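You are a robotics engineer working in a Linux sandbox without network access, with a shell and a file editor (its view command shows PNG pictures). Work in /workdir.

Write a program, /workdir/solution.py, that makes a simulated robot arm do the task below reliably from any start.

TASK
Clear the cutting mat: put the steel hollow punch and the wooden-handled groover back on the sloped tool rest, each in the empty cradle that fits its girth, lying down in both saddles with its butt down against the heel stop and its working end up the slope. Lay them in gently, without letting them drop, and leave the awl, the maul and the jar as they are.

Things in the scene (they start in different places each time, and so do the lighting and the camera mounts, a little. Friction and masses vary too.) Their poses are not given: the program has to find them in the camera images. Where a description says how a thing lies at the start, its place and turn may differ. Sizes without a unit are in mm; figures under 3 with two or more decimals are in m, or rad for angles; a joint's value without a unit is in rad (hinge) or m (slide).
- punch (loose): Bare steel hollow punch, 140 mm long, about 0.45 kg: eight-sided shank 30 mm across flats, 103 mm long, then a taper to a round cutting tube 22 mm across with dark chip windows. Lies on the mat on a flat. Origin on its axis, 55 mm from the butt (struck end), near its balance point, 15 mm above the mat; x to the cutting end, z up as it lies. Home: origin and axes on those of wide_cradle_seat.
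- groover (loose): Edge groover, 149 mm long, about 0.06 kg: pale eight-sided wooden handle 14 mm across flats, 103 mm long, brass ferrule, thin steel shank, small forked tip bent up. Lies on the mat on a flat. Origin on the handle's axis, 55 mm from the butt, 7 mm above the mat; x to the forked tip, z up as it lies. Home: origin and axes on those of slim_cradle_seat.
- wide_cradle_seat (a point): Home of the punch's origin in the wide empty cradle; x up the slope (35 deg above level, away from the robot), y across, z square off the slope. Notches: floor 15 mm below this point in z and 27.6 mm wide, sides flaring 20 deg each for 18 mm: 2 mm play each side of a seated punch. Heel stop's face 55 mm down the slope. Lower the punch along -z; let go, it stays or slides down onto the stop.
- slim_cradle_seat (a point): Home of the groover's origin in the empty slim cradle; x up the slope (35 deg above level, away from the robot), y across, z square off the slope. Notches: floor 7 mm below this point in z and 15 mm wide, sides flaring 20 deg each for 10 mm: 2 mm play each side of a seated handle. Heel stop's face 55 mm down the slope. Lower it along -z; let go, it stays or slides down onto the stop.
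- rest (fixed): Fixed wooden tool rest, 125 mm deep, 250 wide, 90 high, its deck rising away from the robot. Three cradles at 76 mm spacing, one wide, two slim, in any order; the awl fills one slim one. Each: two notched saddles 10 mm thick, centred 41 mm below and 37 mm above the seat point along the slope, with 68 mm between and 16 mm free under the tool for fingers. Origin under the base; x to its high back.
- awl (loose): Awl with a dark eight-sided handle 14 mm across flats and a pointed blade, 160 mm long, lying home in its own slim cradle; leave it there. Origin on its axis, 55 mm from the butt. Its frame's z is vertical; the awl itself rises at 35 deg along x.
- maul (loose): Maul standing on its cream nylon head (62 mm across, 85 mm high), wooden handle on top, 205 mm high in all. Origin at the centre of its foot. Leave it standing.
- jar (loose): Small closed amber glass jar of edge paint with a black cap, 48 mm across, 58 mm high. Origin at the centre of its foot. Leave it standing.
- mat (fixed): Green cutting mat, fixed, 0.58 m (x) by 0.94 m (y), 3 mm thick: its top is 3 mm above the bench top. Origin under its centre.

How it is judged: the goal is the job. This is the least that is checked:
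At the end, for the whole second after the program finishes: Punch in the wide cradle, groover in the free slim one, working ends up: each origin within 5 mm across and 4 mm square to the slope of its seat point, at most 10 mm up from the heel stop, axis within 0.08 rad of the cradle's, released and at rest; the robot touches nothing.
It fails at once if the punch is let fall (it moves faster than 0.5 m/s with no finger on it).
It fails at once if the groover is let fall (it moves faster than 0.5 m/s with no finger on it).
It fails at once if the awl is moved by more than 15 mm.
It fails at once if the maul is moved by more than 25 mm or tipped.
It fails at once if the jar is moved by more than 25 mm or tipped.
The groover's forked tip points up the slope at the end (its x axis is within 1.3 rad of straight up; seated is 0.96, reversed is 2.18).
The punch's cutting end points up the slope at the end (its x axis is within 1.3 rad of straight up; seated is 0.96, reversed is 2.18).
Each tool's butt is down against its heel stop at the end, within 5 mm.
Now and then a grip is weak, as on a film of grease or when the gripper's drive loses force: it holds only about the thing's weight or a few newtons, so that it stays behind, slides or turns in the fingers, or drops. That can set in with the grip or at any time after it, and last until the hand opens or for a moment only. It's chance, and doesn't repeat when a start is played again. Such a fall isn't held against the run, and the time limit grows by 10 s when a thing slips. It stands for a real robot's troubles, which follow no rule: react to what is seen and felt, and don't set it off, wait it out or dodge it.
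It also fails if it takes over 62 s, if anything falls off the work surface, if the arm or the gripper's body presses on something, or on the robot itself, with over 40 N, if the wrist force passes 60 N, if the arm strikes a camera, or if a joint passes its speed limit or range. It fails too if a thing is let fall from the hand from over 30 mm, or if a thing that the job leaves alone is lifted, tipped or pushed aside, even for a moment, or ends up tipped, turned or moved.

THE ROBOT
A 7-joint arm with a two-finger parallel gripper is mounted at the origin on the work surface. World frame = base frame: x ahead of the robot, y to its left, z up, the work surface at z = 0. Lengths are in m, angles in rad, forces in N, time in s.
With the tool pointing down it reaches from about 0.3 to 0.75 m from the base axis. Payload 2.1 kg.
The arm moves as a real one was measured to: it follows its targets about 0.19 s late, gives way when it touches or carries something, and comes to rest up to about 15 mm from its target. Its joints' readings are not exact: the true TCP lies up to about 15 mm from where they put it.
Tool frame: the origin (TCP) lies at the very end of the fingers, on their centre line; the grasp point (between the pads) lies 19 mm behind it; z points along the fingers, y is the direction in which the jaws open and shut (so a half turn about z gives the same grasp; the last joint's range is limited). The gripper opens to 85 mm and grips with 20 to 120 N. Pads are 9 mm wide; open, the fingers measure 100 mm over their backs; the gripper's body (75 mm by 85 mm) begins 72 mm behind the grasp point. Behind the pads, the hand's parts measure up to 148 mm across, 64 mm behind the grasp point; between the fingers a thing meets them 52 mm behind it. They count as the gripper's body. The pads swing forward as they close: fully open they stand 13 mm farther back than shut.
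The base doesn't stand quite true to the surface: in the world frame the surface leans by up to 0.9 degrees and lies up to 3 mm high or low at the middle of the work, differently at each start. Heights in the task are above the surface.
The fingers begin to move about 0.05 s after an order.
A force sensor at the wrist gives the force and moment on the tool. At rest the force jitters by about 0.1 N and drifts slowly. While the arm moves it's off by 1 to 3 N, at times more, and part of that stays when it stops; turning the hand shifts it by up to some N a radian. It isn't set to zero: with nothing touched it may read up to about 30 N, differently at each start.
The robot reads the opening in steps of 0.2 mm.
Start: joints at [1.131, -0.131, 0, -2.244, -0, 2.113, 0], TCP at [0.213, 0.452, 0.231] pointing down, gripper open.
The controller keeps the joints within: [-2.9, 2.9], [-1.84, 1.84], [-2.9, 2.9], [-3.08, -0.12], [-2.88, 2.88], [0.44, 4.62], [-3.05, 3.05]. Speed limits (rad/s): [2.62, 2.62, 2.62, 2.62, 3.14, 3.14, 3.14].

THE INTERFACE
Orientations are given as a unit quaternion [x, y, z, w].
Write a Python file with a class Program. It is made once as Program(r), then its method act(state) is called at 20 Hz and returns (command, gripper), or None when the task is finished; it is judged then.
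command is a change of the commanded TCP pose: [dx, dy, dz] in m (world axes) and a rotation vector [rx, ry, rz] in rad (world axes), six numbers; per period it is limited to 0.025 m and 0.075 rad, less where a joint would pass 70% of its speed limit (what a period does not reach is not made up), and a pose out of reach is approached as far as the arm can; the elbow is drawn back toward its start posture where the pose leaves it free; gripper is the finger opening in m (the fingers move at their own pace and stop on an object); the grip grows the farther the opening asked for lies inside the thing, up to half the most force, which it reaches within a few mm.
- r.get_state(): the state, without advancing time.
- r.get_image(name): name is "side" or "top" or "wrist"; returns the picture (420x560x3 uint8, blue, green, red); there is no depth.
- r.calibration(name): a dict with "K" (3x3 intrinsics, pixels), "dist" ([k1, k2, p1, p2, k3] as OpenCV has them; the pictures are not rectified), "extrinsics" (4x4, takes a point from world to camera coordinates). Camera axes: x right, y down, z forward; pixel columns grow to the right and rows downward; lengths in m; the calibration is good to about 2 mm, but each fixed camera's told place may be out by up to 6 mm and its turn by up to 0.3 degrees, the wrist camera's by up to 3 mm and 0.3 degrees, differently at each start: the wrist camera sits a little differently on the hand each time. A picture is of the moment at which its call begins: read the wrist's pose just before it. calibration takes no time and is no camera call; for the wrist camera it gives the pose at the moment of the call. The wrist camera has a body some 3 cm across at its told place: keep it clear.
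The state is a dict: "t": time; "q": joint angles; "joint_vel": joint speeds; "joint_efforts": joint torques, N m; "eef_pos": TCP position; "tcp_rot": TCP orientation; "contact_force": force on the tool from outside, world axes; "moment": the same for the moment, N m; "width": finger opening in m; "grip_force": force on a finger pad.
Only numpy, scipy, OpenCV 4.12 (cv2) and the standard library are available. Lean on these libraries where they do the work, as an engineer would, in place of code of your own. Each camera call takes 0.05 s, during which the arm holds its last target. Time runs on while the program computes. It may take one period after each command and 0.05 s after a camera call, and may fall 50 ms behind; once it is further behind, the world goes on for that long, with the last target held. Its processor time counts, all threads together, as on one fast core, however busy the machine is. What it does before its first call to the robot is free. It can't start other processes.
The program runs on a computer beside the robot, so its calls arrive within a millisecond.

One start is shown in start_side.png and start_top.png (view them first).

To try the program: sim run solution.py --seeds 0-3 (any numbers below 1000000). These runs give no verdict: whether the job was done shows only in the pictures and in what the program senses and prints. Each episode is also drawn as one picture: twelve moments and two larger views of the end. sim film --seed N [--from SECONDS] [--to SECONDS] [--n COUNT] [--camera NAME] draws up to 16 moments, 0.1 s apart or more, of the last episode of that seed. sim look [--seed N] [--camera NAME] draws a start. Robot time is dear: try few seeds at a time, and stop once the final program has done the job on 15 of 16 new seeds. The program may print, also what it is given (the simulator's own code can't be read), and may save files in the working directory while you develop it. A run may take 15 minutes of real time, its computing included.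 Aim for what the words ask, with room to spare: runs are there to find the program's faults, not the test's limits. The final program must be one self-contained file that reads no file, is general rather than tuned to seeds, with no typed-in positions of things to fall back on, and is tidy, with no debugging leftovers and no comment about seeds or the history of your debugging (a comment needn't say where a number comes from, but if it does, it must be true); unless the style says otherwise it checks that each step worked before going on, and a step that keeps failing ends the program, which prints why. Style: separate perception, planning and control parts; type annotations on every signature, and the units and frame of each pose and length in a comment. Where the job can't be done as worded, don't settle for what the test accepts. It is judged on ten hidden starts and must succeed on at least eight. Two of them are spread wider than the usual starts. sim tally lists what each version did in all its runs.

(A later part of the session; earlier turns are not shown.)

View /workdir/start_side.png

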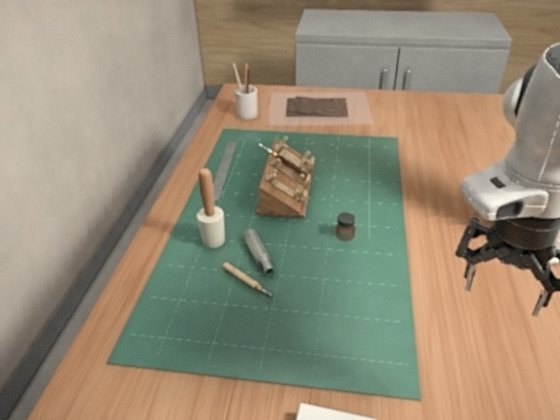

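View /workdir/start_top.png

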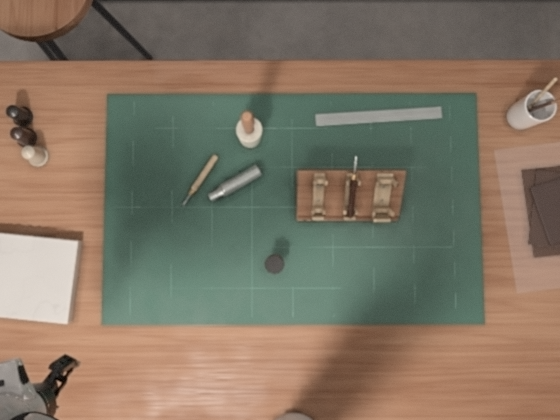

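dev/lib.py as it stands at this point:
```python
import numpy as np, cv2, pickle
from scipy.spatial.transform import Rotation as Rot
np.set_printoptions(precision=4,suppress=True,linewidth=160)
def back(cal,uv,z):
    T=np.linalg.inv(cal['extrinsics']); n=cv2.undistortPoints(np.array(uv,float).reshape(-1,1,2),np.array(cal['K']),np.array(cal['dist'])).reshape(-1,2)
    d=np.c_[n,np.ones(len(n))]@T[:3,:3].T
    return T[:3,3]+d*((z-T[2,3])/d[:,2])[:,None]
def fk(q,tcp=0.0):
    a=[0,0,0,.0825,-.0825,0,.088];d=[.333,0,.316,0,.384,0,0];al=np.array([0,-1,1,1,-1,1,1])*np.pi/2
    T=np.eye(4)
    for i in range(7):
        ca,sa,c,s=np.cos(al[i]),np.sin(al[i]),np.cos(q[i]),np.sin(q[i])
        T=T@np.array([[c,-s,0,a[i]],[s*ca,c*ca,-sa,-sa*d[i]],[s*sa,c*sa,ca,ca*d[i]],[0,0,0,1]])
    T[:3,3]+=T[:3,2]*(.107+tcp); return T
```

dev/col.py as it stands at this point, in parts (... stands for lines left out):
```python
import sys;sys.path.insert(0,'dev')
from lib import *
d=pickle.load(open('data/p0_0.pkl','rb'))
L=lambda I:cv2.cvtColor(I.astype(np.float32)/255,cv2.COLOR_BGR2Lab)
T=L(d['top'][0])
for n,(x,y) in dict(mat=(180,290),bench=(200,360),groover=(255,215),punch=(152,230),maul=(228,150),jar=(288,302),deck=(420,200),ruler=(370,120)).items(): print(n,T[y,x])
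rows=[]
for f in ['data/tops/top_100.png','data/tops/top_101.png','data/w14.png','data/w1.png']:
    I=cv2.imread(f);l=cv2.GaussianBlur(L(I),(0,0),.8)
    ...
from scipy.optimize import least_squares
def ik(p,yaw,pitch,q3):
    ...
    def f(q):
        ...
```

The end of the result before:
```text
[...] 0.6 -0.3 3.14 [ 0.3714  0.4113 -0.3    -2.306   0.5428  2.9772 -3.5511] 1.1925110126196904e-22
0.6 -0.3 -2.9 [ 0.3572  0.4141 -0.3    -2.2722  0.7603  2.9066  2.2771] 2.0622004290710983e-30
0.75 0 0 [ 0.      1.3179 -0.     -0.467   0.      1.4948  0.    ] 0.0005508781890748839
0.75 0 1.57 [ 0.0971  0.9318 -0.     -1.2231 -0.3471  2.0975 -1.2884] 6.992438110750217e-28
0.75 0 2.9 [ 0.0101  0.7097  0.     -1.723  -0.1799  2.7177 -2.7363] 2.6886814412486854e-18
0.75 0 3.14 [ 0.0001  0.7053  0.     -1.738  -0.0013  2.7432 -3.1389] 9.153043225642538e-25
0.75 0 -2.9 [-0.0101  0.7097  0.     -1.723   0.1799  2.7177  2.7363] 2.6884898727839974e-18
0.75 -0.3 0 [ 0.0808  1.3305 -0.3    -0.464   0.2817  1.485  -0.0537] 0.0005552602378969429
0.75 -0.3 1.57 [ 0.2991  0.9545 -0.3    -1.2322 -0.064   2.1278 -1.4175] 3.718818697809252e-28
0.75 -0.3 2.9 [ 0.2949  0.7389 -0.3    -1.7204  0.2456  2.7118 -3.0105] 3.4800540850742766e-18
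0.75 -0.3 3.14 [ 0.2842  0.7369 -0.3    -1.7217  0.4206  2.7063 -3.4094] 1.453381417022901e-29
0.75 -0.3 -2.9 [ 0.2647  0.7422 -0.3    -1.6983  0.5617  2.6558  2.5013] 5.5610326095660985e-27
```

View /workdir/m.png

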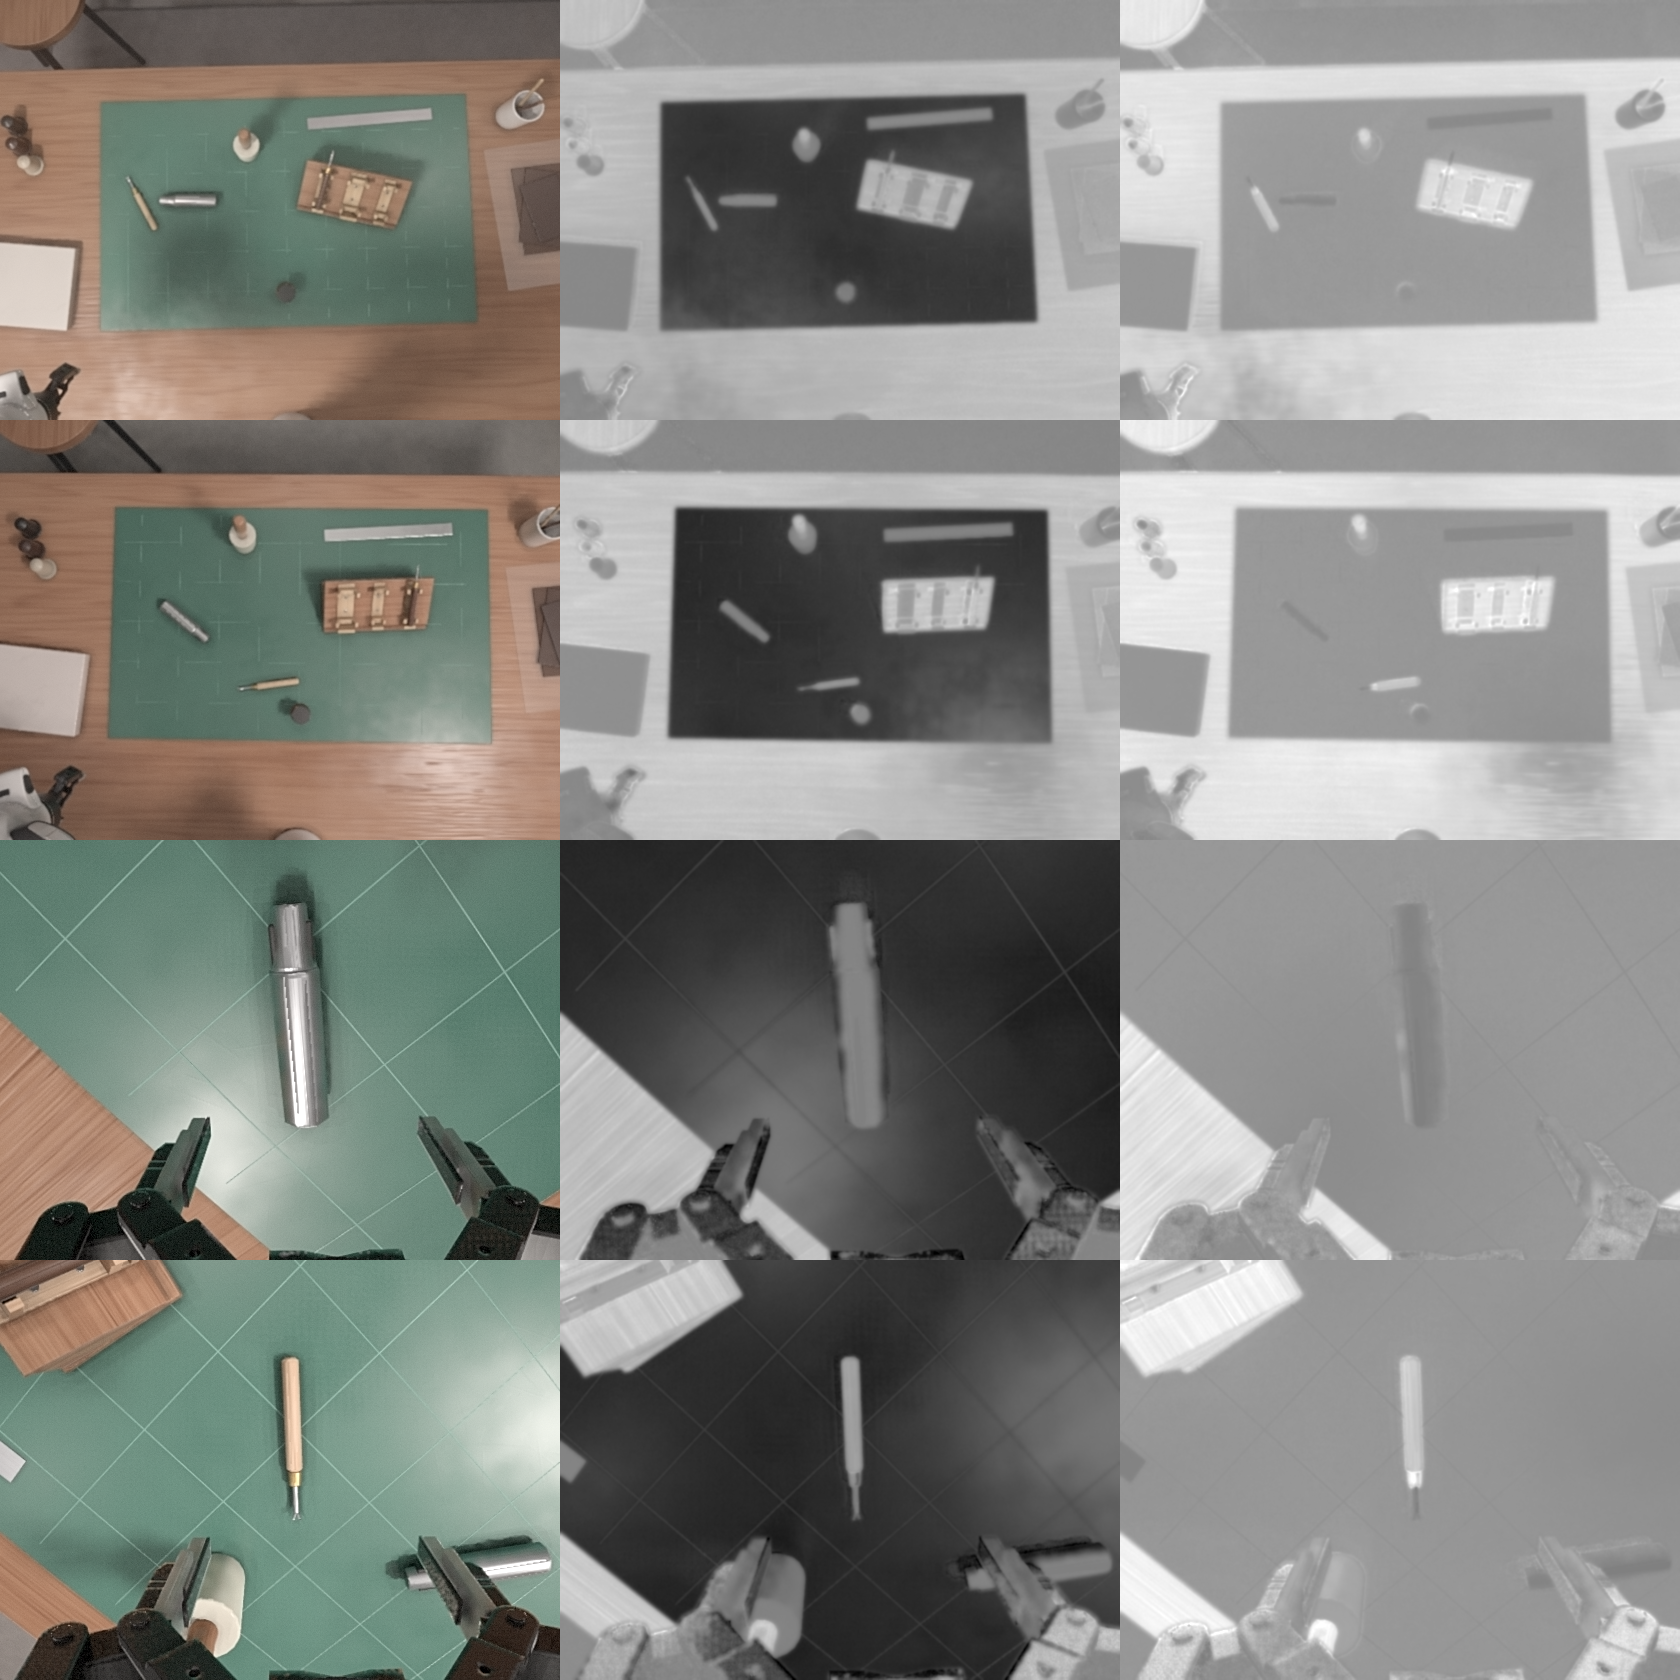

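```bash
cd /workdir; cat > solution.py <<'E'
"""Put the punch and the groover back in their cradles on the sloped tool rest.

Conventions: lengths are in m, angles in rad, forces in N and times in s unless a comment says otherwise.
A Pose is a 4x4 matrix that takes points from a thing's own frame to the frame named in its comment.
"World" is the robot's base frame as the joint readings tell it; "hand" is the TCP frame.
The "deck" frame lies on the notch floor under the middle seat: x up the slope, y across, z off the slope.
A Waypoint is a hand pose in the world as [x, y, z, yaw, pitch, roll]: zero angles point the fingers straight
down, and yaw is not wrapped, so that it says which way round the last joint turns.
"""
from __future__ import annotations

from collections import deque
from dataclasses import dataclass, field
from functools import cached_property
from itertools import product
from typing import Any, Generator, Iterable, Sequence

import cv2
import numpy as np
from scipy.ndimage import uniform_filter1d
from scipy.spatial import ConvexHull
from scipy.spatial.transform import Rotation

Array = np.ndarray
Pose = np.ndarray
Waypoint = np.ndarray
Command = tuple[np.ndarray, float]
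Steps = Generator[Command, None, Any]

cv2.setNumThreads(1)
MM = 1e-3
PERIOD = 0.05


class Setback(Exception):
    """A step did not work; the message says why."""


# ======================================================================================================
# Geometry and models
# ======================================================================================================

def pose(x: float = 0, y: float = 0, z: float = 0, yaw: float = 0, pitch: float = 0, roll: float = 0) -> Pose:
    """Pose from a shift (m) and turns about z, y and x (rad), in the parent frame."""
    result = np.eye(4)
    result[:3, :3] = Rotation.from_euler("ZYX", [yaw, pitch, roll]).as_matrix()
    result[:3, 3] = x, y, z
    return result


def unpose(matrix: Pose) -> Array:
    """The inverse of pose(): [x, y, z, yaw, pitch, roll] (m, rad) in the parent frame."""
    return np.r_[matrix[:3, 3], Rotation.from_matrix(matrix[:3, :3]).as_euler("ZYX")]


def apply(matrix: Pose, points: Array) -> Array:
    """Points (m) taken from a thing's frame to its parent frame."""
    return points @ matrix[:3, :3].T + matrix[:3, 3]


def difference(goal: Pose, start: Pose) -> Array:
    """Shift (m) and rotation vector (rad) from start to goal, in the axes of their common parent frame."""
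    return np.r_[goal[:3, 3] - start[:3, 3], cv2.Rodrigues(goal[:3, :3] @ start[:3, :3].T)[0].ravel()]


inv = np.linalg.inv
FINGERS_DOWN = pose(roll=np.pi)


def hand_at(waypoint: Waypoint) -> Pose:
    """The hand's pose in the world at a waypoint."""
    return pose(*waypoint) @ FINGERS_DOWN


def waypoint_of(hand: Pose, near_yaw: float = 0.0) -> Waypoint:
    """The waypoint of a hand pose in the world, with its yaw within half a turn of near_yaw (rad)."""
    waypoint = unpose(hand @ FINGERS_DOWN)
    waypoint[3] += 2 * np.pi * np.round((near_yaw - waypoint[3]) / (2 * np.pi))
    return waypoint


def box(xs: Sequence[float], ys: Sequence[float], zs: Sequence[float]) -> Array:
    """Corners (m) of a box given by its extents in mm."""
    return np.array(list(product(xs, ys, zs)), float) * MM


def rod(*rings: tuple[float, float]) -> Array:
    """Corners (m) of an eight-sided rod along x, given by (x, half the width across flats) in mm."""
    angles = (np.arange(8) + 0.5) * np.pi / 4
    unit = np.c_[np.cos(angles), np.sin(angles)] / np.cos(np.pi / 8)
    return np.vstack([np.c_[np.full(8, x), half * unit] for x, half in rings]) * MM


class Shape:
    """A union of convex parts with points sampled along their edges (m, in the shape's own frame)."""

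    def __init__(self, parts: Iterable[Array], step: float = 4 * MM, outline_only: bool = False) -> None:
        self.outline_only = outline_only
        planes, samples = [], []
        for corners in parts:
            hull = ConvexHull(corners)
            planes.append(np.unique(hull.equations.round(6), axis=0))
            for face, k in product(range(len(hull.simplices)), range(3)):
                other = hull.neighbors[face, k]
                normals = hull.equations[[face, other], :3]
                if other > face and normals[0] @ normals[1] < 0.9999:
                    a, b = corners[np.delete(hull.simplices[face], k)]
                    length = np.linalg.norm(b - a)
                    count = max(1, round(length / step))
                    samples += [[a + (b - a) * (i + 0.5) / count, (b - a) / length, *normals] for i in range(count)]
        self.planes = np.vstack(planes)
        self.part_starts = np.cumsum([0] + [len(p) for p in planes[:-1]])
        self.samples = np.array(samples)  # each: point, edge direction, the two faces' normals

    def hides(self, points: Array, eye: Array) -> Array:
        """Which points the shape hides from the eye (all in m, in the shape's frame)."""
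        normals, offsets = self.planes[:, :3], self.planes[:, 3]
        depth = -(points @ normals.T + offsets + 0.3 * MM)
        rate = (eye - points) @ normals.T + 1e-12
        enter = np.maximum.reduceat(np.where(rate < 0, depth / rate, 0.0), self.part_starts, axis=1)
        leave = np.minimum.reduceat(np.where(rate > 0, depth / rate, 1.0), self.part_starts, axis=1)
        return (np.maximum(enter, 0) < leave).any(axis=1)

    def edges_seen_from(self, eye: Array) -> Array:
        """Points (m) and directions, n x 2 x 3, of the edges that the eye (m) sees; all in the shape's frame."""
        facing = np.einsum("nj,nkj->nk", eye - self.samples[:, 0], self.samples[:, 2:]) > 0
        edges = self.samples[facing.sum(axis=1) == 1 if self.outline_only else facing.any(axis=1), :2]
        return edges[~self.hides(edges[:, 0], eye)]


@dataclass(frozen=True, eq=False)
class Tool:
    """A loose tool; its frame is the task's: origin on the axis, x to the working end."""
    name: str
    radius: float  # m, half the width across flats
    tip: float  # m, x of the working end in the tool's frame
    notch: tuple[float, float]  # mm, half the floor width and the depth of its cradle's notches
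    grip_depth: float  # m, how far the fingertips reach below the axis
    weight: float  # N
    shape: Shape
    yellowness: tuple[float, float]  # range of its body's colour, as View.colour gives it


BUTT = -55 * MM  # x of the butt in a tool's frame, and of the heel stop's face in the deck frame
SHOULDER = 48 * MM  # x where the eight-sided body ends, in a tool's frame
PUNCH = Tool("punch", 15 * MM, 85 * MM, (13.8, 18), 10 * MM, 4.4,
             Shape([rod((-55, 14), (-54, 15), (47, 15), (48, 14)), rod((48, 12), (53, 11), (85, 10))], 2 * MM, True),
             (-0.2, 0.07))
GROOVER = Tool("groover", 7 * MM, 94 * MM, (7.5, 10), 5 * MM, 0.6,
               Shape([rod((-55, 4.5), (-52, 7), (46, 7), (48, 6)), rod((48, 5.3), (60, 4.7)), rod((60, 2), (86, 2))],
                     2 * MM, True),
               (0.11, 0.6))

SLOPE = np.radians(35)
MAT_TOP = 3 * MM  # world z
DECK_HEIGHT = 78 * MM  # world z of the deck frame
CRADLE_YS = (-76 * MM, 0.0, 76 * MM)  # deck frame


def rest_parts(cradles: Sequence[tuple[Tool, float]]) -> list[Array]:
    """Convex parts (m, deck frame) of the rest, with a cradle for each (tool, y in m).

    Sizes the task does not give were measured in wrist camera pictures.
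    """
    level = pose(pitch=SLOPE)
    wedge = np.vstack([box((-67, 55.2), (-125, 125), (-20.3,)), apply(level, box((-43, 57), (-125, 125), (-67,)))])
    parts = [wedge, apply(level, box((-52.6, 72), (-125, 125), (-75, -67)))]
    for tool, y in cradles:
        floor, depth = tool.notch
        mouth = floor + depth * np.tan(np.radians(20))
        cradle = [box((-55, 50), (-floor - 5, floor + 5), (-20.3, -16)),
                  box((-62.6, -55), (-floor - 5.8, floor + 5.8), (-20.3, tool.radius / MM))]
        for xs in ((-46, -36), (32, 42)):
            cradle.append(box(xs, (-floor - 5, floor + 5), (-16, 0)))
            for side in (-1, 1):
                cradle.append(np.vstack([box(xs, (side * floor, side * (floor + 5)), (0,)),
                                         box(xs, (side * (mouth - 0.2), side * (mouth + 5.4)), (depth - 0.8,))]))
        parts += [part + (0, y, 0) for part in cradle]
    return parts


def finger_shape(width: float) -> Shape:
    """A generous hull (hand frame) of what the wrist camera sees of the gripper at an opening of width (m)."""
    half = width / 2 / MM
    parts = [box((-42, 42), (-45, 45), (-150, -88))]
    for side in (-1, 1):
        parts.append(box((-9, 9), (side * (half - 3), side * (half + 12)), (-60, 2)))
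        parts.append(box((-19, 19), (side * max(half - 15, 1), side * 78), (-110, -50)))
    return Shape(parts, step=1.0)


# ======================================================================================================
# Perception
# ======================================================================================================

class View:
    """One picture with its calibration."""

    def __init__(self, image: Array, calibration: dict[str, Any]) -> None:
        self.image = image
        self.matrix = np.array(calibration["K"], float)
        self.distortion = np.array(calibration["dist"], float)
        self.camera = inv(np.array(calibration["extrinsics"], float))  # camera pose in the world
        self.screens: list[tuple[Shape, Pose]] = []  # things that hide others, with their poses in the world

    @cached_property
    def colour(self) -> Array:
        """Per pixel: log lightness, redness and yellowness; shadows hardly change the last two."""
        lab = cv2.cvtColor(cv2.GaussianBlur(self.image.astype(np.float32) / 255, (0, 0), 0.8), cv2.COLOR_BGR2Lab)
        light = lab[..., 0] + 16
        return np.dstack([np.log(light), lab[..., 1] / light, lab[..., 2] / light])

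    @cached_property
    def gradients(self) -> tuple[Array, Array]:
        """Colour change per pixel along the columns and along the rows."""
        weighted = self.colour * np.float32([1, 2.5, 2.5])
        return cv2.Sobel(weighted, -1, 1, 0, scale=0.125), cv2.Sobel(weighted, -1, 0, 1, scale=0.125)

    def project(self, points: Array) -> Array:
        """Pixels of points (m, world). The lenses' distortion is radial."""
        local = apply(inv(self.camera), points)
        flat = local[..., :2] / np.maximum(local[..., 2:], 0.01)
        r2 = np.minimum((flat ** 2).sum(axis=-1, keepdims=True), 2.0)
        k1, k2, _, _, k3 = self.distortion
        return flat * (1 + r2 * (k1 + r2 * (k2 + r2 * k3))) * self.matrix[[0, 1], [0, 1]] + self.matrix[:2, 2]

    def on_level(self, pixels: Array, height: float) -> Array:
        """Points (m, world) where the pixels' rays meet world z = height (m)."""
        flat = cv2.undistortPoints(np.array(pixels, float).reshape(-1, 1, 2), self.matrix, self.distortion)[:, 0]
        rays = np.c_[flat, np.ones(len(flat))] @ self.camera[:3, :3].T
        return self.camera[:3, 3] + rays * (height - self.camera[2, 3]) / rays[:, 2:]

    def sample(self, channels: Array, pixels: Array) -> Array:
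        """Values of a picture-sized map at an n x m x 2 array of pixels; zero outside the picture."""
        return cv2.remap(channels, pixels.astype(np.float32), None, cv2.INTER_LINEAR)

    def edge_strength(self, pixels: Array, normals: Array) -> Array:
        """How much (0 to 1) of an edge square to each of n normals there is at n x m pixels."""
        gx, gy = (self.sample(g, pixels) for g in self.gradients)
        nx, ny = normals.astype(np.float32).T[:, :, None, None]
        across, along = (np.sqrt(np.einsum("nmc,nmc->nm", g, g)) for g in (gx * nx + gy * ny, gy * nx - gx * ny))
        strength = np.maximum(across - along, 0)
        return strength / (strength + 0.03)

    def visible_edges(self, shape: Shape, placed: Pose) -> Array:
        """The shape's edges (own frame) that this picture shows when it has the given pose in the world."""
        eye = self.camera[:3, 3]
        edges = shape.edges_seen_from(apply(inv(placed), eye))
        points = apply(placed, edges[:, 0])
        pixels = self.project(points)
        seen = ((pixels > 3) & (pixels < np.array(self.image.shape[1::-1]) - 4)).all(axis=1)
        for screen, where in self.screens:
            seen &= ~screen.hides(apply(inv(where), points), apply(inv(where), eye))
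        if seen.sum() < 20:
            raise Setback("the thing looked for is out of the camera's sight")
        return edges[seen]

    def draw_edges(self, edges: Array, placed: Pose) -> tuple[Array, Array]:
        """Pixels and unit normals in the picture of a shape's edges, at the given pose in the world."""
        pixels = self.project(apply(placed, edges[:, 0]))
        along = self.project(apply(placed, edges[:, 0] + MM * edges[:, 1])) - pixels
        return pixels, along[:, ::-1] * (1, -1) / (np.linalg.norm(along, axis=1, keepdims=True) + 1e-9)


@dataclass
class Match:
    placed: Pose  # in the world
    score: float  # mean edge strength under the model's edges, 0 to 1


def best_of(matches: Iterable[Match]) -> Match:
    return max(matches, key=lambda match: match.score)


def slide_into_place(view: View, shape: Shape, guess: Pose, reach: float) -> Pose:
    """Shift a guessed pose (world) across the line of sight, by up to reach (m), onto the picture's edges."""
    edges = view.visible_edges(shape, guess)
    pixels, normals = view.draw_edges(edges[::1 + len(edges) // 300], guess)
    per_pixel = apply(inv(view.camera), guess[:3, 3])[2] / view.matrix[0, 0]
    count = int(reach / per_pixel / 2)
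    shifts = 2.0 * np.mgrid[-count:count + 1, -count:count + 1].reshape(2, -1).T
    scores = view.edge_strength(pixels[:, None] + shifts, normals).mean(axis=0)
    return pose(*view.camera[:3, :2] @ shifts[scores.argmax()] * per_pixel) @ guess


def fit_edges(view: View, shape: Shape, guess: Pose, spread: Sequence[float], capture: float = 5.0) -> Match:
    """Refine a guessed pose (world) until the shape's edges lie on the picture's.

    spread: how far the guess may be out, along (m) and about (rad) the shape's own x, y, z.
    capture: how far from the model's edges the picture's are sought at first, in pixels.
    """
    prior = np.diag(np.array(spread, float) ** -2)
    placed = guess
    edges = view.visible_edges(shape, placed)
    moves = np.concatenate([np.broadcast_to(np.eye(3), (len(edges), 3, 3)),
                            np.cross(np.eye(3), edges[:, :1])], axis=1)
    for width in np.geomspace(capture, 1.0, 8):
        pixels, normals = view.draw_edges(edges, placed)
        offsets = np.arange(-np.ceil(2 * width) - 1, np.ceil(2 * width) + 2)
        strength = view.edge_strength(pixels[:, None] + offsets[:, None] * normals[:, None], normals)
        before, middle, after = strength[:, :-2], strength[:, 1:-1], strength[:, 2:]
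        merit = middle * ((middle >= before) & (middle > after)) * np.exp(-0.5 * (offsets[1:-1] / width) ** 2)
        peak = np.arange(len(edges)), merit.argmax(axis=1)
        bend = np.minimum(before[peak] - 2 * middle[peak] + after[peak], -1e-6)
        residual = offsets[1:-1][peak[1]] + np.clip(0.5 * (before[peak] - after[peak]) / bend, -0.5, 0.5)
        weight = merit[peak] ** 2 * 150 / len(edges)
        nudged = view.project(apply(placed, edges[:, :1] + 1e-4 * moves))
        jacobian = np.einsum("nkj,nj->nk", nudged - pixels[:, None], normals) / 1e-4
        drift = difference(inv(guess) @ placed, np.eye(4))
        step = np.linalg.solve(jacobian.T * weight @ jacobian + prior, jacobian.T @ (weight * residual) - prior @ drift)
        placed = placed @ pose(*step[:3], *step[:2:-1])
    pixels, normals = view.draw_edges(edges, placed)
    return Match(placed, float(view.edge_strength(pixels[:, None], normals).mean()))


def find_lying_tool(view: View, tool: Tool, plane: Pose, half_size: Sequence[float], cell: float,
                    allowed: Array | None = None) -> Pose:
    """Pose (world) of the tool, by its colour and size, with its axis in the x-y plane of a frame (world).

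    half_size (m) bounds the search along that frame's x and y, cell (m) is its resolution, and allowed is a
    mask of the pixels that may belong to the tool. Which end is which is left open.
    """
    red, yellow = view.colour[..., 1], view.colour[..., 2]
    low, high = tool.yellowness
    likeness = np.clip((red + 0.09) / 0.09, 0, 1) * np.clip(np.minimum(yellow - low, high - yellow) / 0.04 + 0.5, 0, 1)
    if allowed is not None:
        likeness = likeness * allowed
    xs, ys = (np.arange(-half, half, cell) for half in half_size)
    grid = np.stack(np.meshgrid(xs, ys, 0.0, indexing="ij"), axis=-1)[:, :, 0]
    flat = view.sample(likeness.astype(np.float32), view.project(apply(plane, grid)))
    half_length = ((tool.tip if tool is PUNCH else SHOULDER + 10 * MM) - BUTT) / 2
    count = int((half_length + 20 * MM) / cell)
    u, v = np.mgrid[-count:count + 1, -count:count + 1] * cell
    best = (0.0, 0.0, (0, 0))
    for angle in np.arange(0, np.pi, np.pi / 36):
        along = np.abs(u * np.cos(angle) + v * np.sin(angle)) - half_length
        across = np.abs(v * np.cos(angle) - u * np.sin(angle)) - 0.85 * tool.radius
        body, flanks = (along < 0) & (across < 0), (along < 0) & (across > 2 * MM) & (across < 12 * MM)
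        ends = (along > 0) & (along < 15 * MM) & (across < 0)
        kernel = body / body.sum() - flanks / flanks.sum() - 0.9 * ends / ends.sum()
        _, score, _, at = cv2.minMaxLoc(cv2.filter2D(flat, -1, kernel, borderType=cv2.BORDER_CONSTANT))
        best = max(best, (score, angle, at))
    score, angle, (column, row) = best
    if score < 0.35:
        raise Setback(f"the {tool.name} is not to be seen")
    centre = plane @ pose(xs[row], ys[column], 0, angle)
    return centre, half_length, score


def locate_tool(view: View, tool: Tool, plane: Pose, half_size: Sequence[float], cell: float, height_spread: float,
                allowed: Array | None = None) -> Match:
    """Find a lying tool (see find_lying_tool) and tell its ends apart; the plane may be out by height_spread (m)."""
    centre, half_length, _ = find_lying_tool(view, tool, plane, half_size, cell, allowed)
    spread = (8 * MM, 4 * MM, height_spread, 1e-4, 0.01, 0.06)
    return best_of(fit_edges(view, tool.shape, centre @ pose(yaw=turn) @ pose(x=-BUTT - half_length), spread,
                             capture=max(2.0, 4 * MM * view.matrix[0, 0] / (view.camera[2, 3] - centre[2, 3])))
                   for turn in (0, np.pi))


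@dataclass
class Scene:
    """Where things are believed to be; all poses and points (m) in the world."""
    deck: Pose
    maul: Array
    jar: Array
    tools: dict[Tool, Pose] = field(default_factory=dict)  # only those lying loose in a known place
    cradle_y: dict[Tool, float] = field(default_factory=dict)  # m, deck frame
    rest_shape: Shape | None = None
    awl_y: float = 0.0  # m, deck frame

    def seat(self, tool: Tool) -> Pose:
        """The tool's home pose in the world."""
        return self.deck @ pose(0, self.cradle_y[tool], tool.radius)


def mat_masks(top: View) -> tuple[Array, Array]:
    """Pixel masks in the top picture: the mat with all on it, and the bulky things (rest, maul, jar) alone."""
    green = (top.colour[..., 1] < -0.055).astype(np.uint8)
    outline = max(cv2.findContours(green, cv2.RETR_EXTERNAL, cv2.CHAIN_APPROX_SIMPLE)[0], key=cv2.contourArea)
    mat = cv2.fillConvexPoly(np.zeros_like(green), cv2.convexHull(outline), 1)
    size = int(38 * MM * top.matrix[0, 0] / top.camera[2, 3]) | 1
    disc = cv2.getStructuringElement(cv2.MORPH_ELLIPSE, (size, size))
    return mat, cv2.morphologyEx(mat & (1 - green), cv2.MORPH_OPEN, disc)


def read_scene(top: View) -> Scene:
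    """Rough places of the rest, the maul and the jar from the top camera."""
    count, labels, stats, centres = cv2.connectedComponentsWithStats(mat_masks(top)[1])
    if count < 4:
        raise Setback("the rest, the maul and the jar are not all to be seen on the mat")
    rest, *others = sorted(range(1, count), key=lambda k: -stats[k, cv2.CC_STAT_AREA])
    others.sort(key=lambda k: top.colour[..., 0][labels == k].mean())
    points = top.on_level(np.argwhere(labels == rest)[:, ::-1], 0.05)
    (x, y), (first, second), degrees = cv2.minAreaRect(points[:, :2].astype(np.float32))
    yaw = (np.radians(degrees) + (np.pi / 2 if first > second else 0) + np.pi / 2) % np.pi - np.pi / 2
    return Scene(pose(x, y, DECK_HEIGHT, yaw) @ pose(x=-5 * MM, pitch=-SLOPE),
                 maul=top.on_level(centres[others[-1]], 0.055)[0], jar=top.on_level(centres[others[0]], 0.04)[0])


def find_on_mat(top: View, tool: Tool) -> Pose:
    """Rough pose (world) of a tool lying on the mat or just beside it, from the top camera."""
    mat, bulky = mat_masks(top)
    allowed = cv2.dilate(mat, np.ones((31, 31), np.uint8)) if tool is PUNCH else mat
    allowed = allowed & (1 - cv2.dilate(bulky, np.ones((5, 5), np.uint8)))
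    points = top.on_level(cv2.findNonZero(allowed)[::50], MAT_TOP + tool.radius)
    low, high = points.min(axis=0), points.max(axis=0)
    return locate_tool(top, tool, pose(*(low + high) / 2), (high - low)[:2] / 2, 3 * MM, 1e-4, allowed).placed


def locate_rest(view: View, scene: Scene, reach: float) -> None:
    """Update the scene's deck pose from a wrist picture; the present one may be out by reach (m)."""
    view.screens.append((GROOVER.shape, scene.deck @ pose(0, scene.awl_y, GROOVER.radius)))
    guess = slide_into_place(view, scene.rest_shape, scene.deck, reach)
    match = fit_edges(view, scene.rest_shape, guess, (8 * MM,) * 3 + (0.02,) * 3)
    view.screens.pop()
    if match.score < 0.25:
        raise Setback("the rest does not match its model")
    scene.deck = match.placed


def identify_cradles(view: View, scene: Scene) -> None:
    """Tell from a wrist picture of the whole rest which cradle is whose, and update the deck pose."""
    bare = Shape(rest_parts([]))
    spread = (15 * MM,) * 3 + (0.02, 0.02, 0.04)
    deck = fit_edges(view, bare, slide_into_place(view, bare, scene.deck, 35 * MM), spread, capture=8).placed
    handles = np.array([[(x, y, GROOVER.radius) for x in np.linspace(-0.03, 0.03, 15)] for y in CRADLE_YS])
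    lightness = np.median(view.sample(view.colour, view.project(apply(deck, handles)))[..., 0], axis=1)
    scene.awl_y = CRADLE_YS[lightness.argmin()]
    free = [y for y in CRADLE_YS if y != scene.awl_y]
    options = []
    for wide, slim in (free, free[::-1]):
        shape = Shape(rest_parts([(PUNCH, wide), (GROOVER, slim), (GROOVER, scene.awl_y)]))
        options.append((fit_edges(view, shape, deck, spread), shape, {PUNCH: wide, GROOVER: slim}))
    match, scene.rest_shape, scene.cradle_y = max(options, key=lambda option: option[0].score)
    if match.score < 0.25:
        raise Setback("the rest does not match its model")
    scene.deck = match.placed


def locate_held_tool(view: View, tool: Tool, expected: Pose) -> Match:
    """Pose (world) of the tool in the fingers, which may have slid or turned from the expected one (world)."""
    spread = (10 * MM, 3 * MM, 3 * MM, 1e-4, 0.05, 0.05)
    return best_of(fit_edges(view, tool.shape, expected @ pose(x=x * MM), spread, capture=6) for x in (0, -7, 7))


def locate_laid_tool(view: View, tool: Tool, seat: Pose) -> Match:
    """Pose (world) of a tool that lies in or on its cradle, whose seat (world) is known."""
    spread = (5 * MM, 3 * MM, 2 * MM, 1e-4, 0.03, 0.05)
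    return best_of(fit_edges(view, tool.shape, seat @ pose(x=x * MM), spread, capture=4) for x in (0, 5, 11, 18))


# ======================================================================================================
# Planning
# ======================================================================================================

LINKS = [pose(x=a, roll=twist * np.pi / 2) @ pose(z=d) for a, d, twist in (
    (0, 0.333, 0), (0, 0, -1), (0, 0.316, 1), (0.0825, 0, 1), (-0.0825, 0.384, -1), (0, 0, 1), (0.088, 0, 1))]
LAST_JOINT_TO_HAND = pose(z=0.2984)
JOINT_LOW = np.array([-2.9, -1.84, -2.9, -3.08, -2.88, 0.44, -3.05])
JOINT_HIGH = np.array([2.9, 1.84, 2.9, -0.12, 2.88, 4.62, 3.05])
JOINT_SPEED = np.array([2.62, 2.62, 2.62, 2.62, 3.14, 3.14, 3.14])
START_JOINTS = np.array([1.131, -0.131, 0, -2.244, 0, 2.113, 0])
LOOK_BACK = 75 * MM  # how far the hand stands off a grasp to look at the tool, along the tool's z


def kinematics(joints: Array) -> tuple[Pose, Array]:
    """The hand's pose in the world and its 6 x 7 Jacobian (world axes)."""
    frame, frames = np.eye(4), []
    for link, c, s in zip(LINKS, np.cos(joints), np.sin(joints)):
        frame = frame @ link @ np.array([[c, -s, 0, 0], [s, c, 0, 0], [0, 0, 1, 0], [0, 0, 0, 1]])
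        frames.append(frame)
    hand, stack = frame @ LAST_JOINT_TO_HAND, np.array(frames)
    return hand, np.vstack([np.cross(stack[:, :3, 2], hand[:3, 3] - stack[:, :3, 3]).T, stack[:, :3, 2].T])


def hands_along(path: Array) -> Array:
    """The hand's poses in the world, n x 4 x 4, at n waypoints."""
    hands = np.tile(np.eye(4), (len(path), 1, 1))
    hands[:, :3, :3], hands[:, :3, 3] = Rotation.from_euler("ZYX", path[:, 3:]).as_matrix(), path[:, :3]
    return hands @ FINGERS_DOWN


def predict_joints(joints: Array, path: Array, elbow_pull: float = 0.02) -> Array:
    """Joint angles, n x 7, with which the robot's controller would roughly follow n close waypoints."""
    result = []
    for goal in hands_along(path):
        hand, jacobian = kinematics(joints)
        pull = elbow_pull * (START_JOINTS - joints)
        wanted = difference(goal, hand) - jacobian @ pull
        joints = joints + pull + jacobian.T @ np.linalg.solve(jacobian @ jacobian.T + 1e-4 * np.eye(6), wanted)
        result.append(joints)
    return np.array(result)


def posture_at(joints: Array, start: Waypoint, goal: Waypoint) -> tuple[float, float]:
    """After a straight move: the least margin to a joint limit (rad; negative if out of reach) and the
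    Jacobian's least singular value."""
    count = 3 + int(max(np.abs(goal - start)[3:].max() / 0.15, np.abs(goal - start)[:3].max() / 0.04))
    end = predict_joints(joints, np.vstack([np.linspace(start, goal, count), goal, goal]), 0.05)[-1]
    hand, jacobian = kinematics(end)
    if np.linalg.norm(hand[:3, 3] - goal[:3]) > 3 * MM:
        return -1.0, 0.0
    return np.minimum(end - JOINT_LOW, JOINT_HIGH - end).min(), np.linalg.svd(jacobian, compute_uv=False)[-1]


def hand_spheres(width: float, load: tuple[Tool, Pose] | None = None) -> Array:
    """Spheres [x, y, z, radius] (m, hand frame) round the hand, opened to width (m), its camera, the arm's
    last link and a held tool with its pose in the hand frame."""
    half = width / 2 / MM
    spheres = [(0, 0, -120, 45), (0, 0, -160, 45), (0, 0, -205, 48), (0, 0, -255, 58), (55, 55, -222, 32),
               (-83, 10, -171, 26), (-55, 5, -175, 22)]
    for side in (-1, 1):
        spheres += [(0, side * (half + 4), -6, 6), (0, side * (half + 5), -28, 9), (0, side * (half + 10), -55, 15),
                    (0, side * (44 + half / 4), -83, 20)]
    spheres = np.array(spheres) * MM
    if load is not None:
        tool, held = load
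        spheres = np.vstack([spheres, np.c_[axis_points(tool, held), np.full(8, tool.radius)]])
    return spheres


def axis_points(tool: Tool, placed: Pose) -> Array:
    """Eight points (m) along the tool's axis, in the frame in which its pose is given."""
    return apply(placed, np.linspace((BUTT, 0, 0), (tool.tip, 0, 0), 8))


def clearance(scene: Scene, hands: Array, spheres: Array, ignore: Tool | None = None, rest: bool = True) -> float:
    """Least distance (m) from the spheres (hand frame), at n hand poses (world), to the things in the scene."""
    centres = (np.einsum("nij,kj->nki", hands[:, :3, :3], spheres[:, :3]) + hands[:, None, :3, 3])
    posts = [(*scene.maul[:2], 0.031, 0.088), (*scene.maul[:2], 0.015, 0.208), (*scene.jar[:2], 0.024, 0.061)]
    for tool, placed in scene.tools.items():
        if tool is not ignore:
            posts += [(x, y, tool.radius, z + tool.radius) for x, y, z in axis_points(tool, placed)]
    posts = np.array(posts)  # upright cylinders: x, y, radius, top (m, world)
    beside = np.linalg.norm(centres[:, :, None, :2] - posts[:, :2], axis=-1) - posts[:, 2]
    above = centres[:, :, None, 2] - posts[:, 3]
    distance = np.where((beside > 0) & (above > 0), np.hypot(beside, above), np.maximum(beside, above)).min(axis=2)
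    if rest:
        sloped, level = (apply(inv(frame), centres) for frame in (scene.deck, scene.deck @ pose(pitch=SLOPE)))
        outside = [sloped[..., 2] - 0.018, np.abs(level[..., 1]) - 0.125, -level[..., 0] - 0.06, level[..., 0] - 0.085,
                   level[..., 2] - 0.07]
        distance = np.minimum(distance, np.max(outside, axis=0))
    return float((distance - spheres[:, 3]).min())


def timed_path(waypoints: Sequence[Waypoint], speed: float = 0.4, turn_speed: float = 1.3) -> Array:
    """One waypoint per period along straight legs with rounded corners; speeds in m/s and rad/s."""
    legs = np.diff(waypoints, axis=0)
    durations = np.maximum(np.linalg.norm(legs[:, :3], axis=1) / speed, np.linalg.norm(legs[:, 3:], axis=1) / turn_speed)
    times = np.r_[0, np.cumsum(durations + 1e-6)]
    ticks = np.arange(-2, np.ceil(times[-1] / PERIOD) + 3) * PERIOD
    path = np.column_stack([np.interp(ticks, times, column) for column in np.transpose(waypoints)])
    return uniform_filter1d(path, 5, axis=0, mode="nearest")


def slowed_for_joints(joints: Array, path: Array) -> Array:
    """The path with more periods put in wherever a joint would pass 55% of its speed limit."""
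    steps = np.abs(np.diff(predict_joints(joints, np.vstack([path[:1], path]))[1:], axis=0))
    times = np.r_[0, np.cumsum(np.clip((steps / (0.55 * JOINT_SPEED * PERIOD)).max(axis=1), 1, 5))]
    return np.column_stack([np.interp(np.arange(np.ceil(times[-1]) + 1), times, column) for column in path.T])


def plan_transit(scene: Scene, start: Waypoint, goal: Waypoint, spheres: Array) -> Array:
    """The quickest of several routes that keeps the spheres (hand frame) clear of everything."""
    routes = [[start, goal]]
    for rise, inward, turned in product((0, 0.04, 0.09, 0.17), (0, 0.08, 0.16), (0.5, 0, 1)):
        height = max(start[2], goal[2]) + rise
        middle = np.r_[(start[:2] + goal[:2]) / 2, height, start[3:] + turned * (goal[3:] - start[3:])]
        radius = np.linalg.norm(middle[:2])
        middle[:2] *= max(radius - inward, 0.38) / radius
        routes.append([start, middle, goal])
        if turned == 0.5:
            routes.append([start, np.r_[start[:2], height, start[3:]], middle, np.r_[goal[:2], height, goal[3:]], goal])
    needed = min(0.035, clearance(scene, hands_along(np.array([start, goal])), spheres) - 3 * MM)
    rated = []
    for path in sorted(map(timed_path, routes), key=len):
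        rated.append((clearance(scene, hands_along(path), spheres), path))
        if rated[-1][0] >= needed:
            return path
    room, path = max(rated, key=lambda entry: entry[0])
    if room < min(needed, 0.015):
        raise Setback("there is no clear route")
    return path


@dataclass
class Grasp:
    at: Waypoint  # where the fingers close
    look: Waypoint  # where the hand looks at the tool from, and lifts it to
    opening: float  # m


def plan_grasp(scene: Scene, tool: Tool, placed: Pose, joints: Array, start: Waypoint) -> Grasp:
    """A grasp across the tool's balance point, for the tool's pose in the world and the arm's present state.

    The hand leans toward the working end by about half the slope: then it is tilted only moderately both on
    the mat and on the rest, away from the wrist's singularity, and its camera looks squarely at the tool.
    Where the last joint's range does not reach round, the jaws stand a little askew.
    """
    opening = 2 * tool.radius + 24 * MM
    bearing = np.arctan2(placed[1, 3], placed[0, 3])
    on_mat = placed[2, 3] < 0.045
    options = []
    for lean in np.radians((17, 11, 24, 5, 31, -2)):
        hand = placed @ pose(z=-tool.grip_depth, pitch=lean) @ FINGERS_DOWN
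        laid = waypoint_of(scene.seat(tool) @ inv(placed) @ hand)
        for way_round in (-0.35, 0.35):
            square = waypoint_of(hand, bearing + way_round)
            if way_round > 0 and square[3] == waypoint_of(hand, bearing - way_round)[3]:
                continue
            for skew in (0, 0.04, 0.08, 0.13):
                at = square - (0, 0, 0, skew * np.sign(square[3] - bearing), 0, 0)
                margin, dexterity = posture_at(joints, start, at)
                if margin > 0.04 or margin == -1:
                    break
            if margin <= 0.04:
                continue
            look = at + np.r_[LOOK_BACK * placed[:3, 2], 0, 0, 0]
            room = clearance(scene, hands_along(np.linspace(at, look, 5)), hand_spheres(opening), tool, on_mat)
            dexterity = min(dexterity, posture_at(joints, start, laid)[1])
            cost = (abs(lean - np.radians(17)) + 8 * skew + 40 * max(0.025 - room, 0) + 15 * max(0.07 - dexterity, 0)
                    + 0.3 * abs(at[3] - start[3]) + max(0.2 - margin, 0))
            options.append((cost, room, Grasp(at, look, opening)))
        if options and options[0][0] - 0.3 * abs(options[0][2].at[3] - start[3]) < 0.05:
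            break
    options = [option for option in options if option[1] > 0]
    if not options:
        raise Setback(f"the hand cannot get at the {tool.name}")
    return min(options, key=lambda option: option[0])[2]


# ======================================================================================================
# Control
# ======================================================================================================

class Dropped(Setback):
    """The fingers have lost the tool."""


class Arm:
    """Motions as generators that yield one command per period."""

    LAG = 0.24  # s from a change of the reference to the arm's following it
    GAIN = 3.0  # 1/s, of the integral feedback that takes out sag and friction

    def __init__(self, state: dict[str, Any]) -> None:
        self.state = state
        self.reference = waypoint_of(self.hand)  # where the hand should be
        self.opening = state["width"]  # m, as asked of the gripper
        self.holding: Tool | None = None
        self.history = deque([(state["t"] - 1.0, self.reference)], maxlen=12)

    @property
    def hand(self) -> Pose:
        """The hand's measured pose in the world."""
        result = pose(*self.state["eef_pos"])
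        result[:3, :3] = Rotation.from_quat(self.state["tcp_rot"]).as_matrix()
        return result

    @property
    def force(self) -> Array:
        """The wrist sensor's reading (N, world axes), with its unknown offset."""
        return np.array(self.state["contact_force"])

    def step(self, waypoint: Waypoint, feedback: bool = True) -> Steps:
        """Move the reference to a nearby waypoint."""
        command = difference(hand_at(waypoint), hand_at(self.reference))
        times, past = (np.array(column) for column in zip(*self.history))
        recent = np.ptp(past[-7:], axis=0)
        if feedback and recent[:3].max() < 0.02 and recent[3:].max() < 0.06:
            due = np.array([np.interp(self.state["t"] - self.LAG, times, column) for column in past.T])
            command += self.GAIN * PERIOD * np.clip(difference(hand_at(due), self.hand), -0.02, 0.02)
        self.reference = waypoint
        self.history.append((self.state["t"], waypoint))
        yield command, self.opening
        if self.holding is not None and self.state["width"] < 2 * self.holding.radius - 5 * MM:
            tool, self.holding = self.holding, None
            raise Dropped(f"the {tool.name} slipped out of the fingers")

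    def wait(self, duration: float, feedback: bool = True) -> Steps:
        for _ in range(round(duration / PERIOD)):
            yield from self.step(self.reference, feedback)

    def follow(self, path: Array) -> Steps:
        """Follow a timed path through free space; stop if the hand runs into something."""
        unloaded = self.force
        for waypoint in slowed_for_joints(self.state["q"], path):
            yield from self.step(waypoint)
            if np.linalg.norm(self.force - unloaded) > 25:
                yield from self.give_way()
                raise Setback("the hand ran into something")

    def move(self, goal: Waypoint, speed: float = 0.25) -> Steps:
        """Move straight to a waypoint at the given speed (m/s)."""
        yield from self.follow(timed_path([self.reference, goal], speed))

    def settle(self, tolerance: float, patience: float = 1.0) -> Steps:
        """Wait up to patience (s) until the hand is nearly still within tolerance (m) of the reference."""
        yield from self.wait(0.2)
        for _ in range(round(patience / PERIOD)):
            before = self.hand
            yield from self.step(self.reference)
            error, motion = difference(hand_at(self.reference), self.hand), difference(self.hand, before)
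            if (np.linalg.norm(error[:3]) < tolerance and np.linalg.norm(error[3:]) < 8 * tolerance
                    and np.linalg.norm(motion[:3]) < 0.7 * MM and np.linalg.norm(motion[3:]) < 0.003):
                return

    def give_way(self) -> Steps:
        """Take the reference back to where the hand is."""
        goal = waypoint_of(self.hand, self.reference[3])
        for waypoint in np.linspace(self.reference, goal, 4)[1:]:
            yield from self.step(waypoint, feedback=False)

    def feel_along(self, direction: Array, distance: float, speed: float, threshold: float,
                   feedback: bool = True) -> Steps:
        """Advance along a unit direction (world) by up to distance (m), at speed (m/s), until a force of
        threshold (N) opposes it. Returns whether it did."""
        start, readings = self.reference, [self.force]
        for travel in np.arange(1, (distance / speed + 0.4) / PERIOD) * speed * PERIOD:
            yield from self.step(start + np.r_[min(travel, distance) * direction, 0, 0, 0], feedback)
            readings.append(self.force)
            if (np.mean(readings[:3], axis=0) - self.force) @ direction > threshold:
                lead = max((self.reference[:3] - self.hand[:3, 3]) @ direction, 0)
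                yield from self.step(self.reference - np.r_[0.7 * lead * direction, 0, 0, 0], feedback=False)
                return True
        return False

    def set_fingers(self, opening: float) -> Steps:
        """Ask for an opening (m) and wait until the fingers have stopped."""
        self.opening = opening
        yield from self.wait(0.15, feedback=False)
        for _ in range(20):
            before = self.state["width"]
            yield from self.wait(PERIOD, feedback=False)
            if abs(self.state["width"] - before) < 0.3 * MM:
                return


class Program:
    """Sequences the job, checks each step and retries it when it did not work."""

    ATTEMPTS = 4
    WIDE_OPEN = 0.085  # m
    HOVER = 55 * MM  # height of a carried tool over its seat, along the deck's z

    def __init__(self, r: Any) -> None:
        self.robot = r
        self.arm = Arm(r.get_state())
        self.home = self.arm.reference
        self.scene: Scene
        self.steps = self.run()

    def act(self, state: dict[str, Any]) -> Command | None:
        self.arm.state = state
        return next(self.steps, None)

    def report(self, message: str) -> None:
        print(f"{self.arm.state['t']:5.1f} s: {message}")

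    def look(self, camera: str) -> View:
        self.arm.state = self.robot.get_state()
        calibration = self.robot.calibration(camera)
        view = View(self.robot.get_image(camera), calibration)
        if camera == "wrist":
            view.screens.append((finger_shape(self.arm.state["width"]), self.arm.hand))
        return view

    def travel(self, goal: Waypoint, load: tuple[Tool, Pose] | None = None) -> Steps:
        """Go to a waypoint round the obstacles, perhaps with a tool and its pose in the hand frame."""
        spheres = hand_spheres(max(self.arm.opening, self.arm.state["width"]), load)
        yield from self.arm.follow(plan_transit(self.scene, self.arm.reference, goal, spheres))

    def run(self) -> Steps:
        try:
            top = self.look("top")
            self.scene = read_scene(top)
            for tool in (PUNCH, GROOVER):
                self.scene.tools[tool] = find_on_mat(top, tool)
            yield from self.survey_rest()
            for tool in (PUNCH, GROOVER):
                yield from self.stow(tool)
            self.report("both tools are in their cradles")
        except Setback as setback:
            self.report(f"giving up: {setback}")

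    def survey_rest(self) -> Steps:
        over = self.scene.deck @ pose(x=0.03, z=0.09, pitch=np.radians(20)) @ FINGERS_DOWN
        yield from self.travel(waypoint_of(over))
        yield from self.arm.settle(0.015)
        identify_cradles(self.look("wrist"), self.scene)

    def stow(self, tool: Tool) -> Steps:
        for _ in range(self.ATTEMPTS):
            try:
                grasp = yield from self.approach(tool)
                held = yield from self.pick_up(tool, grasp)
                yield from self.lay_in(tool, held)
                self.check_seated(tool)
                return
            except Setback as setback:
                self.report(str(setback))
                raise
        raise Setback(f"the {tool.name} is not in its cradle after {self.ATTEMPTS} attempts")

    def approach(self, tool: Tool) -> Steps:
        """Bring the hand over the tool and measure it from there. Returns the Grasp."""
        arm, scene = self.arm, self.scene
        arm.opening = 0.07
        grasp = plan_grasp(scene, tool, scene.tools[tool], arm.state["q"], arm.reference)
        for _ in range(3):
            yield from self.travel(grasp.look)
            yield from arm.settle(0.008)
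            guess = scene.tools[tool]
            match = locate_tool(self.look("wrist"), tool, guess, (0.12, 0.12), 2 * MM, 8 * MM)
            scene.tools[tool] = match.placed
            grasp = plan_grasp(scene, tool, match.placed, arm.state["q"], arm.reference)
            change = np.abs(grasp.look - arm.reference)
            if change[:3].max() < 0.03 and change[3:].max() < 0.3:
                return grasp
        raise Setback(f"the views of the {tool.name} disagree")

    def pick_up(self, tool: Tool, grasp: Grasp) -> Steps:
        """Touch the mat beside the tool to learn its height, grip the tool and lift it.
        Returns the tool's pose in the hand frame."""
        arm = self.arm
        placed = self.scene.tools[tool]
        up = placed[:3, 2]
        gap = tool.radius - tool.grip_depth
        arm.opening = grasp.opening
        ready = grasp.at + np.r_[(12 * MM - gap) * up, 0, 0, 0]
        yield from arm.follow(timed_path([arm.reference, ready + np.r_[0.03 * up, 0, 0, 0], ready], 0.15))
        yield from arm.settle(3 * MM, 0.5)
        if not (yield from arm.feel_along(-up, 0.028, 0.025, 4.0)):
            raise Setback("the fingers did not find the mat")
        touched = (arm.hand[:3, 3] - grasp.at[:3]) @ up
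        self.report(f"touched {touched+gap}")
        if touched + gap > 10 * MM:
            raise Setback("the fingers came down on something")
        yield from arm.move(grasp.at + np.r_[(touched + gap) * up, 0, 0, 0])
        yield from arm.settle(1.5 * MM, 0.3)
        yield from arm.set_fingers(0.0)
        if abs(arm.state["width"] - 2 * tool.radius) > 5 * MM:
            raise Setback(f"the fingers did not close on the {tool.name}")
        arm.holding = tool
        held = inv(arm.hand) @ placed
        held[1, 3] = 0
        del self.scene.tools[tool]
        yield from arm.move(grasp.look)
        yield from arm.settle(0.01)
        return self.measure_grip(self.look("wrist"), tool, held)

    def measure_grip(self, view: View, tool: Tool, held: Pose) -> Pose:
        """The tool's pose in the hand frame, given the last one known."""
        match = locate_held_tool(view, tool, self.arm.hand @ held)
        view.screens.append((tool.shape, match.placed))
        return inv(self.arm.hand) @ match.placed

    def lay_in(self, tool: Tool, held: Pose) -> Steps:
        """Carry the tool, with the given pose in the hand frame, to its cradle and leave it there."""
        arm, scene = self.arm, self.scene
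        heel_gap = 4 * MM

        def over_seat(height: float) -> Waypoint:
            return waypoint_of(scene.seat(tool) @ pose(x=heel_gap, z=height) @ inv(held))

        yield from self.travel(over_seat(self.HOVER), (tool, held))
        yield from arm.settle(0.008)
        view = self.look("wrist")
        held = self.measure_grip(view, tool, held)
        locate_rest(view, scene, 18 * MM)
        close = (tool.notch[1] + 5) * MM
        yield from arm.move(over_seat(close), 0.12)
        for _ in range(3):
            yield from arm.settle(1.2 * MM, 0.8)
            view = self.look("wrist")
            held = self.measure_grip(view, tool, held)
            locate_rest(view, scene, 6 * MM)
            error = unpose(inv(scene.seat(tool)) @ arm.hand @ held)
            self.report(f"align {error.round(4)}")
            yield from arm.move(over_seat(close), 0.05)
            if abs(error[1]) + 0.04 * abs(error[3]) < 2 * MM and abs(error[0] - heel_gap) < 2.5 * MM:
                break
        uphill, up = scene.deck[:3, 0], scene.deck[:3, 2]
        felt = yield from arm.feel_along(-up, close + 6 * MM, 0.022, 4.0 + 0.7 * tool.weight)
        self.report(f"down {felt} {unpose(inv(scene.seat(tool)) @ arm.hand @ held).round(4)}")
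        felt = yield from arm.feel_along(-uphill, heel_gap + 8 * MM, 0.02, 8.0, feedback=False)
        self.report(f"heel {felt} {unpose(inv(scene.seat(tool)) @ arm.hand @ held).round(4)}")
        arm.holding = None
        yield from arm.set_fingers(2 * tool.radius + 20 * MM)
        yield from arm.move(arm.reference + np.r_[self.HOVER * up, 0, 0, 0], 0.15)
        arm.opening = 0.07
        yield from arm.settle(0.01)

    def check_seated(self, tool: Tool) -> None:
        view = self.look("wrist")
        view.screens.append((tool.shape, self.scene.seat(tool)))
        locate_rest(view, self.scene, 10 * MM)
        view.screens.pop()
        match = locate_laid_tool(view, tool, self.scene.seat(tool))
        self.report(f"seated {match.score} {unpose(inv(self.scene.seat(tool)) @ match.placed).round(4)}")
E
cat > dev/toptest.py <<'E'
import sys,glob,time;sys.path[:0]=['dev','.']
from lib import *
import solution as S
d=pickle.load(open('data/p0_0.pkl','rb'));c0=d['top'][1]
def corners(I):
    m,_=S.mat_masks(S.View(I,c0));P=np.argwhere(m)[:,::-1].astype(float)
    return np.array([P[(P@v).argmax()] for v in ([-1,-1],[-1,1],[1,1],[1,-1])])
X=back(c0,corners(d['top'][0]),.003)
def load(f):
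    I=cv2.imread(f);_,r,t=cv2.solvePnP(X,corners(I),c0['K'],np.array(c0['dist']),cv2.Rodrigues(c0['extrinsics'][:3,:3].copy())[0],c0['extrinsics'][:3,3].copy().reshape(3,1),True)
    E=np.eye(4);E[:3,:3]=cv2.Rodrigues(r)[0];E[:3,3]=t.ravel();return S.View(I,dict(c0,extrinsics=E))
if __name__=='__main__':
  out=[];rows=[]
  for f in sorted(glob.glob('data/tops/*.png')):
    v=load(f);t=time.process_time()
    try:
        sc=S.read_scene(v);T={k:S.find_on_mat(v,k) for k in (S.PUNCH,S.GROOVER)}
    except S.Setback as e: print(f,e);continue
    t=time.process_time()-t
    dm=[np.linalg.norm(T[k][:2,3]-sc.maul[:2]) for k in T]
    print(f[-7:-4],round(t,2),S.unpose(sc.deck)[[0,1,3]],sc.maul[:2],sc.jar[:2],*[S.unpose(T[k])[[0,1,3]] for k in T],np.round(dm,3))
    cr=[]
    for k in T:
        g=np.stack(np.meshgrid(np.arange(-.08,.11,.001),np.arange(-.035,.035,.001),0.),-1)[:,:,0]
        cr.append(cv2.remap(v.image,v.project(S.apply(T[k],g)).astype(np.float32),None,cv2.INTER_CUBIC))
    cr=np.vstack(cr);cv2.putText(cr,f[-7:-4],(0,12),0,.4,(255,255,255));out.append(cr)
  while len(out)%8: out.append(out[0]*0)
  cv2.imwrite('m.png',np.vstack([np.hstack(out[i:i+8]) for i in range(0,len(out),8)]))
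E
python3 dev/toptest.py
```

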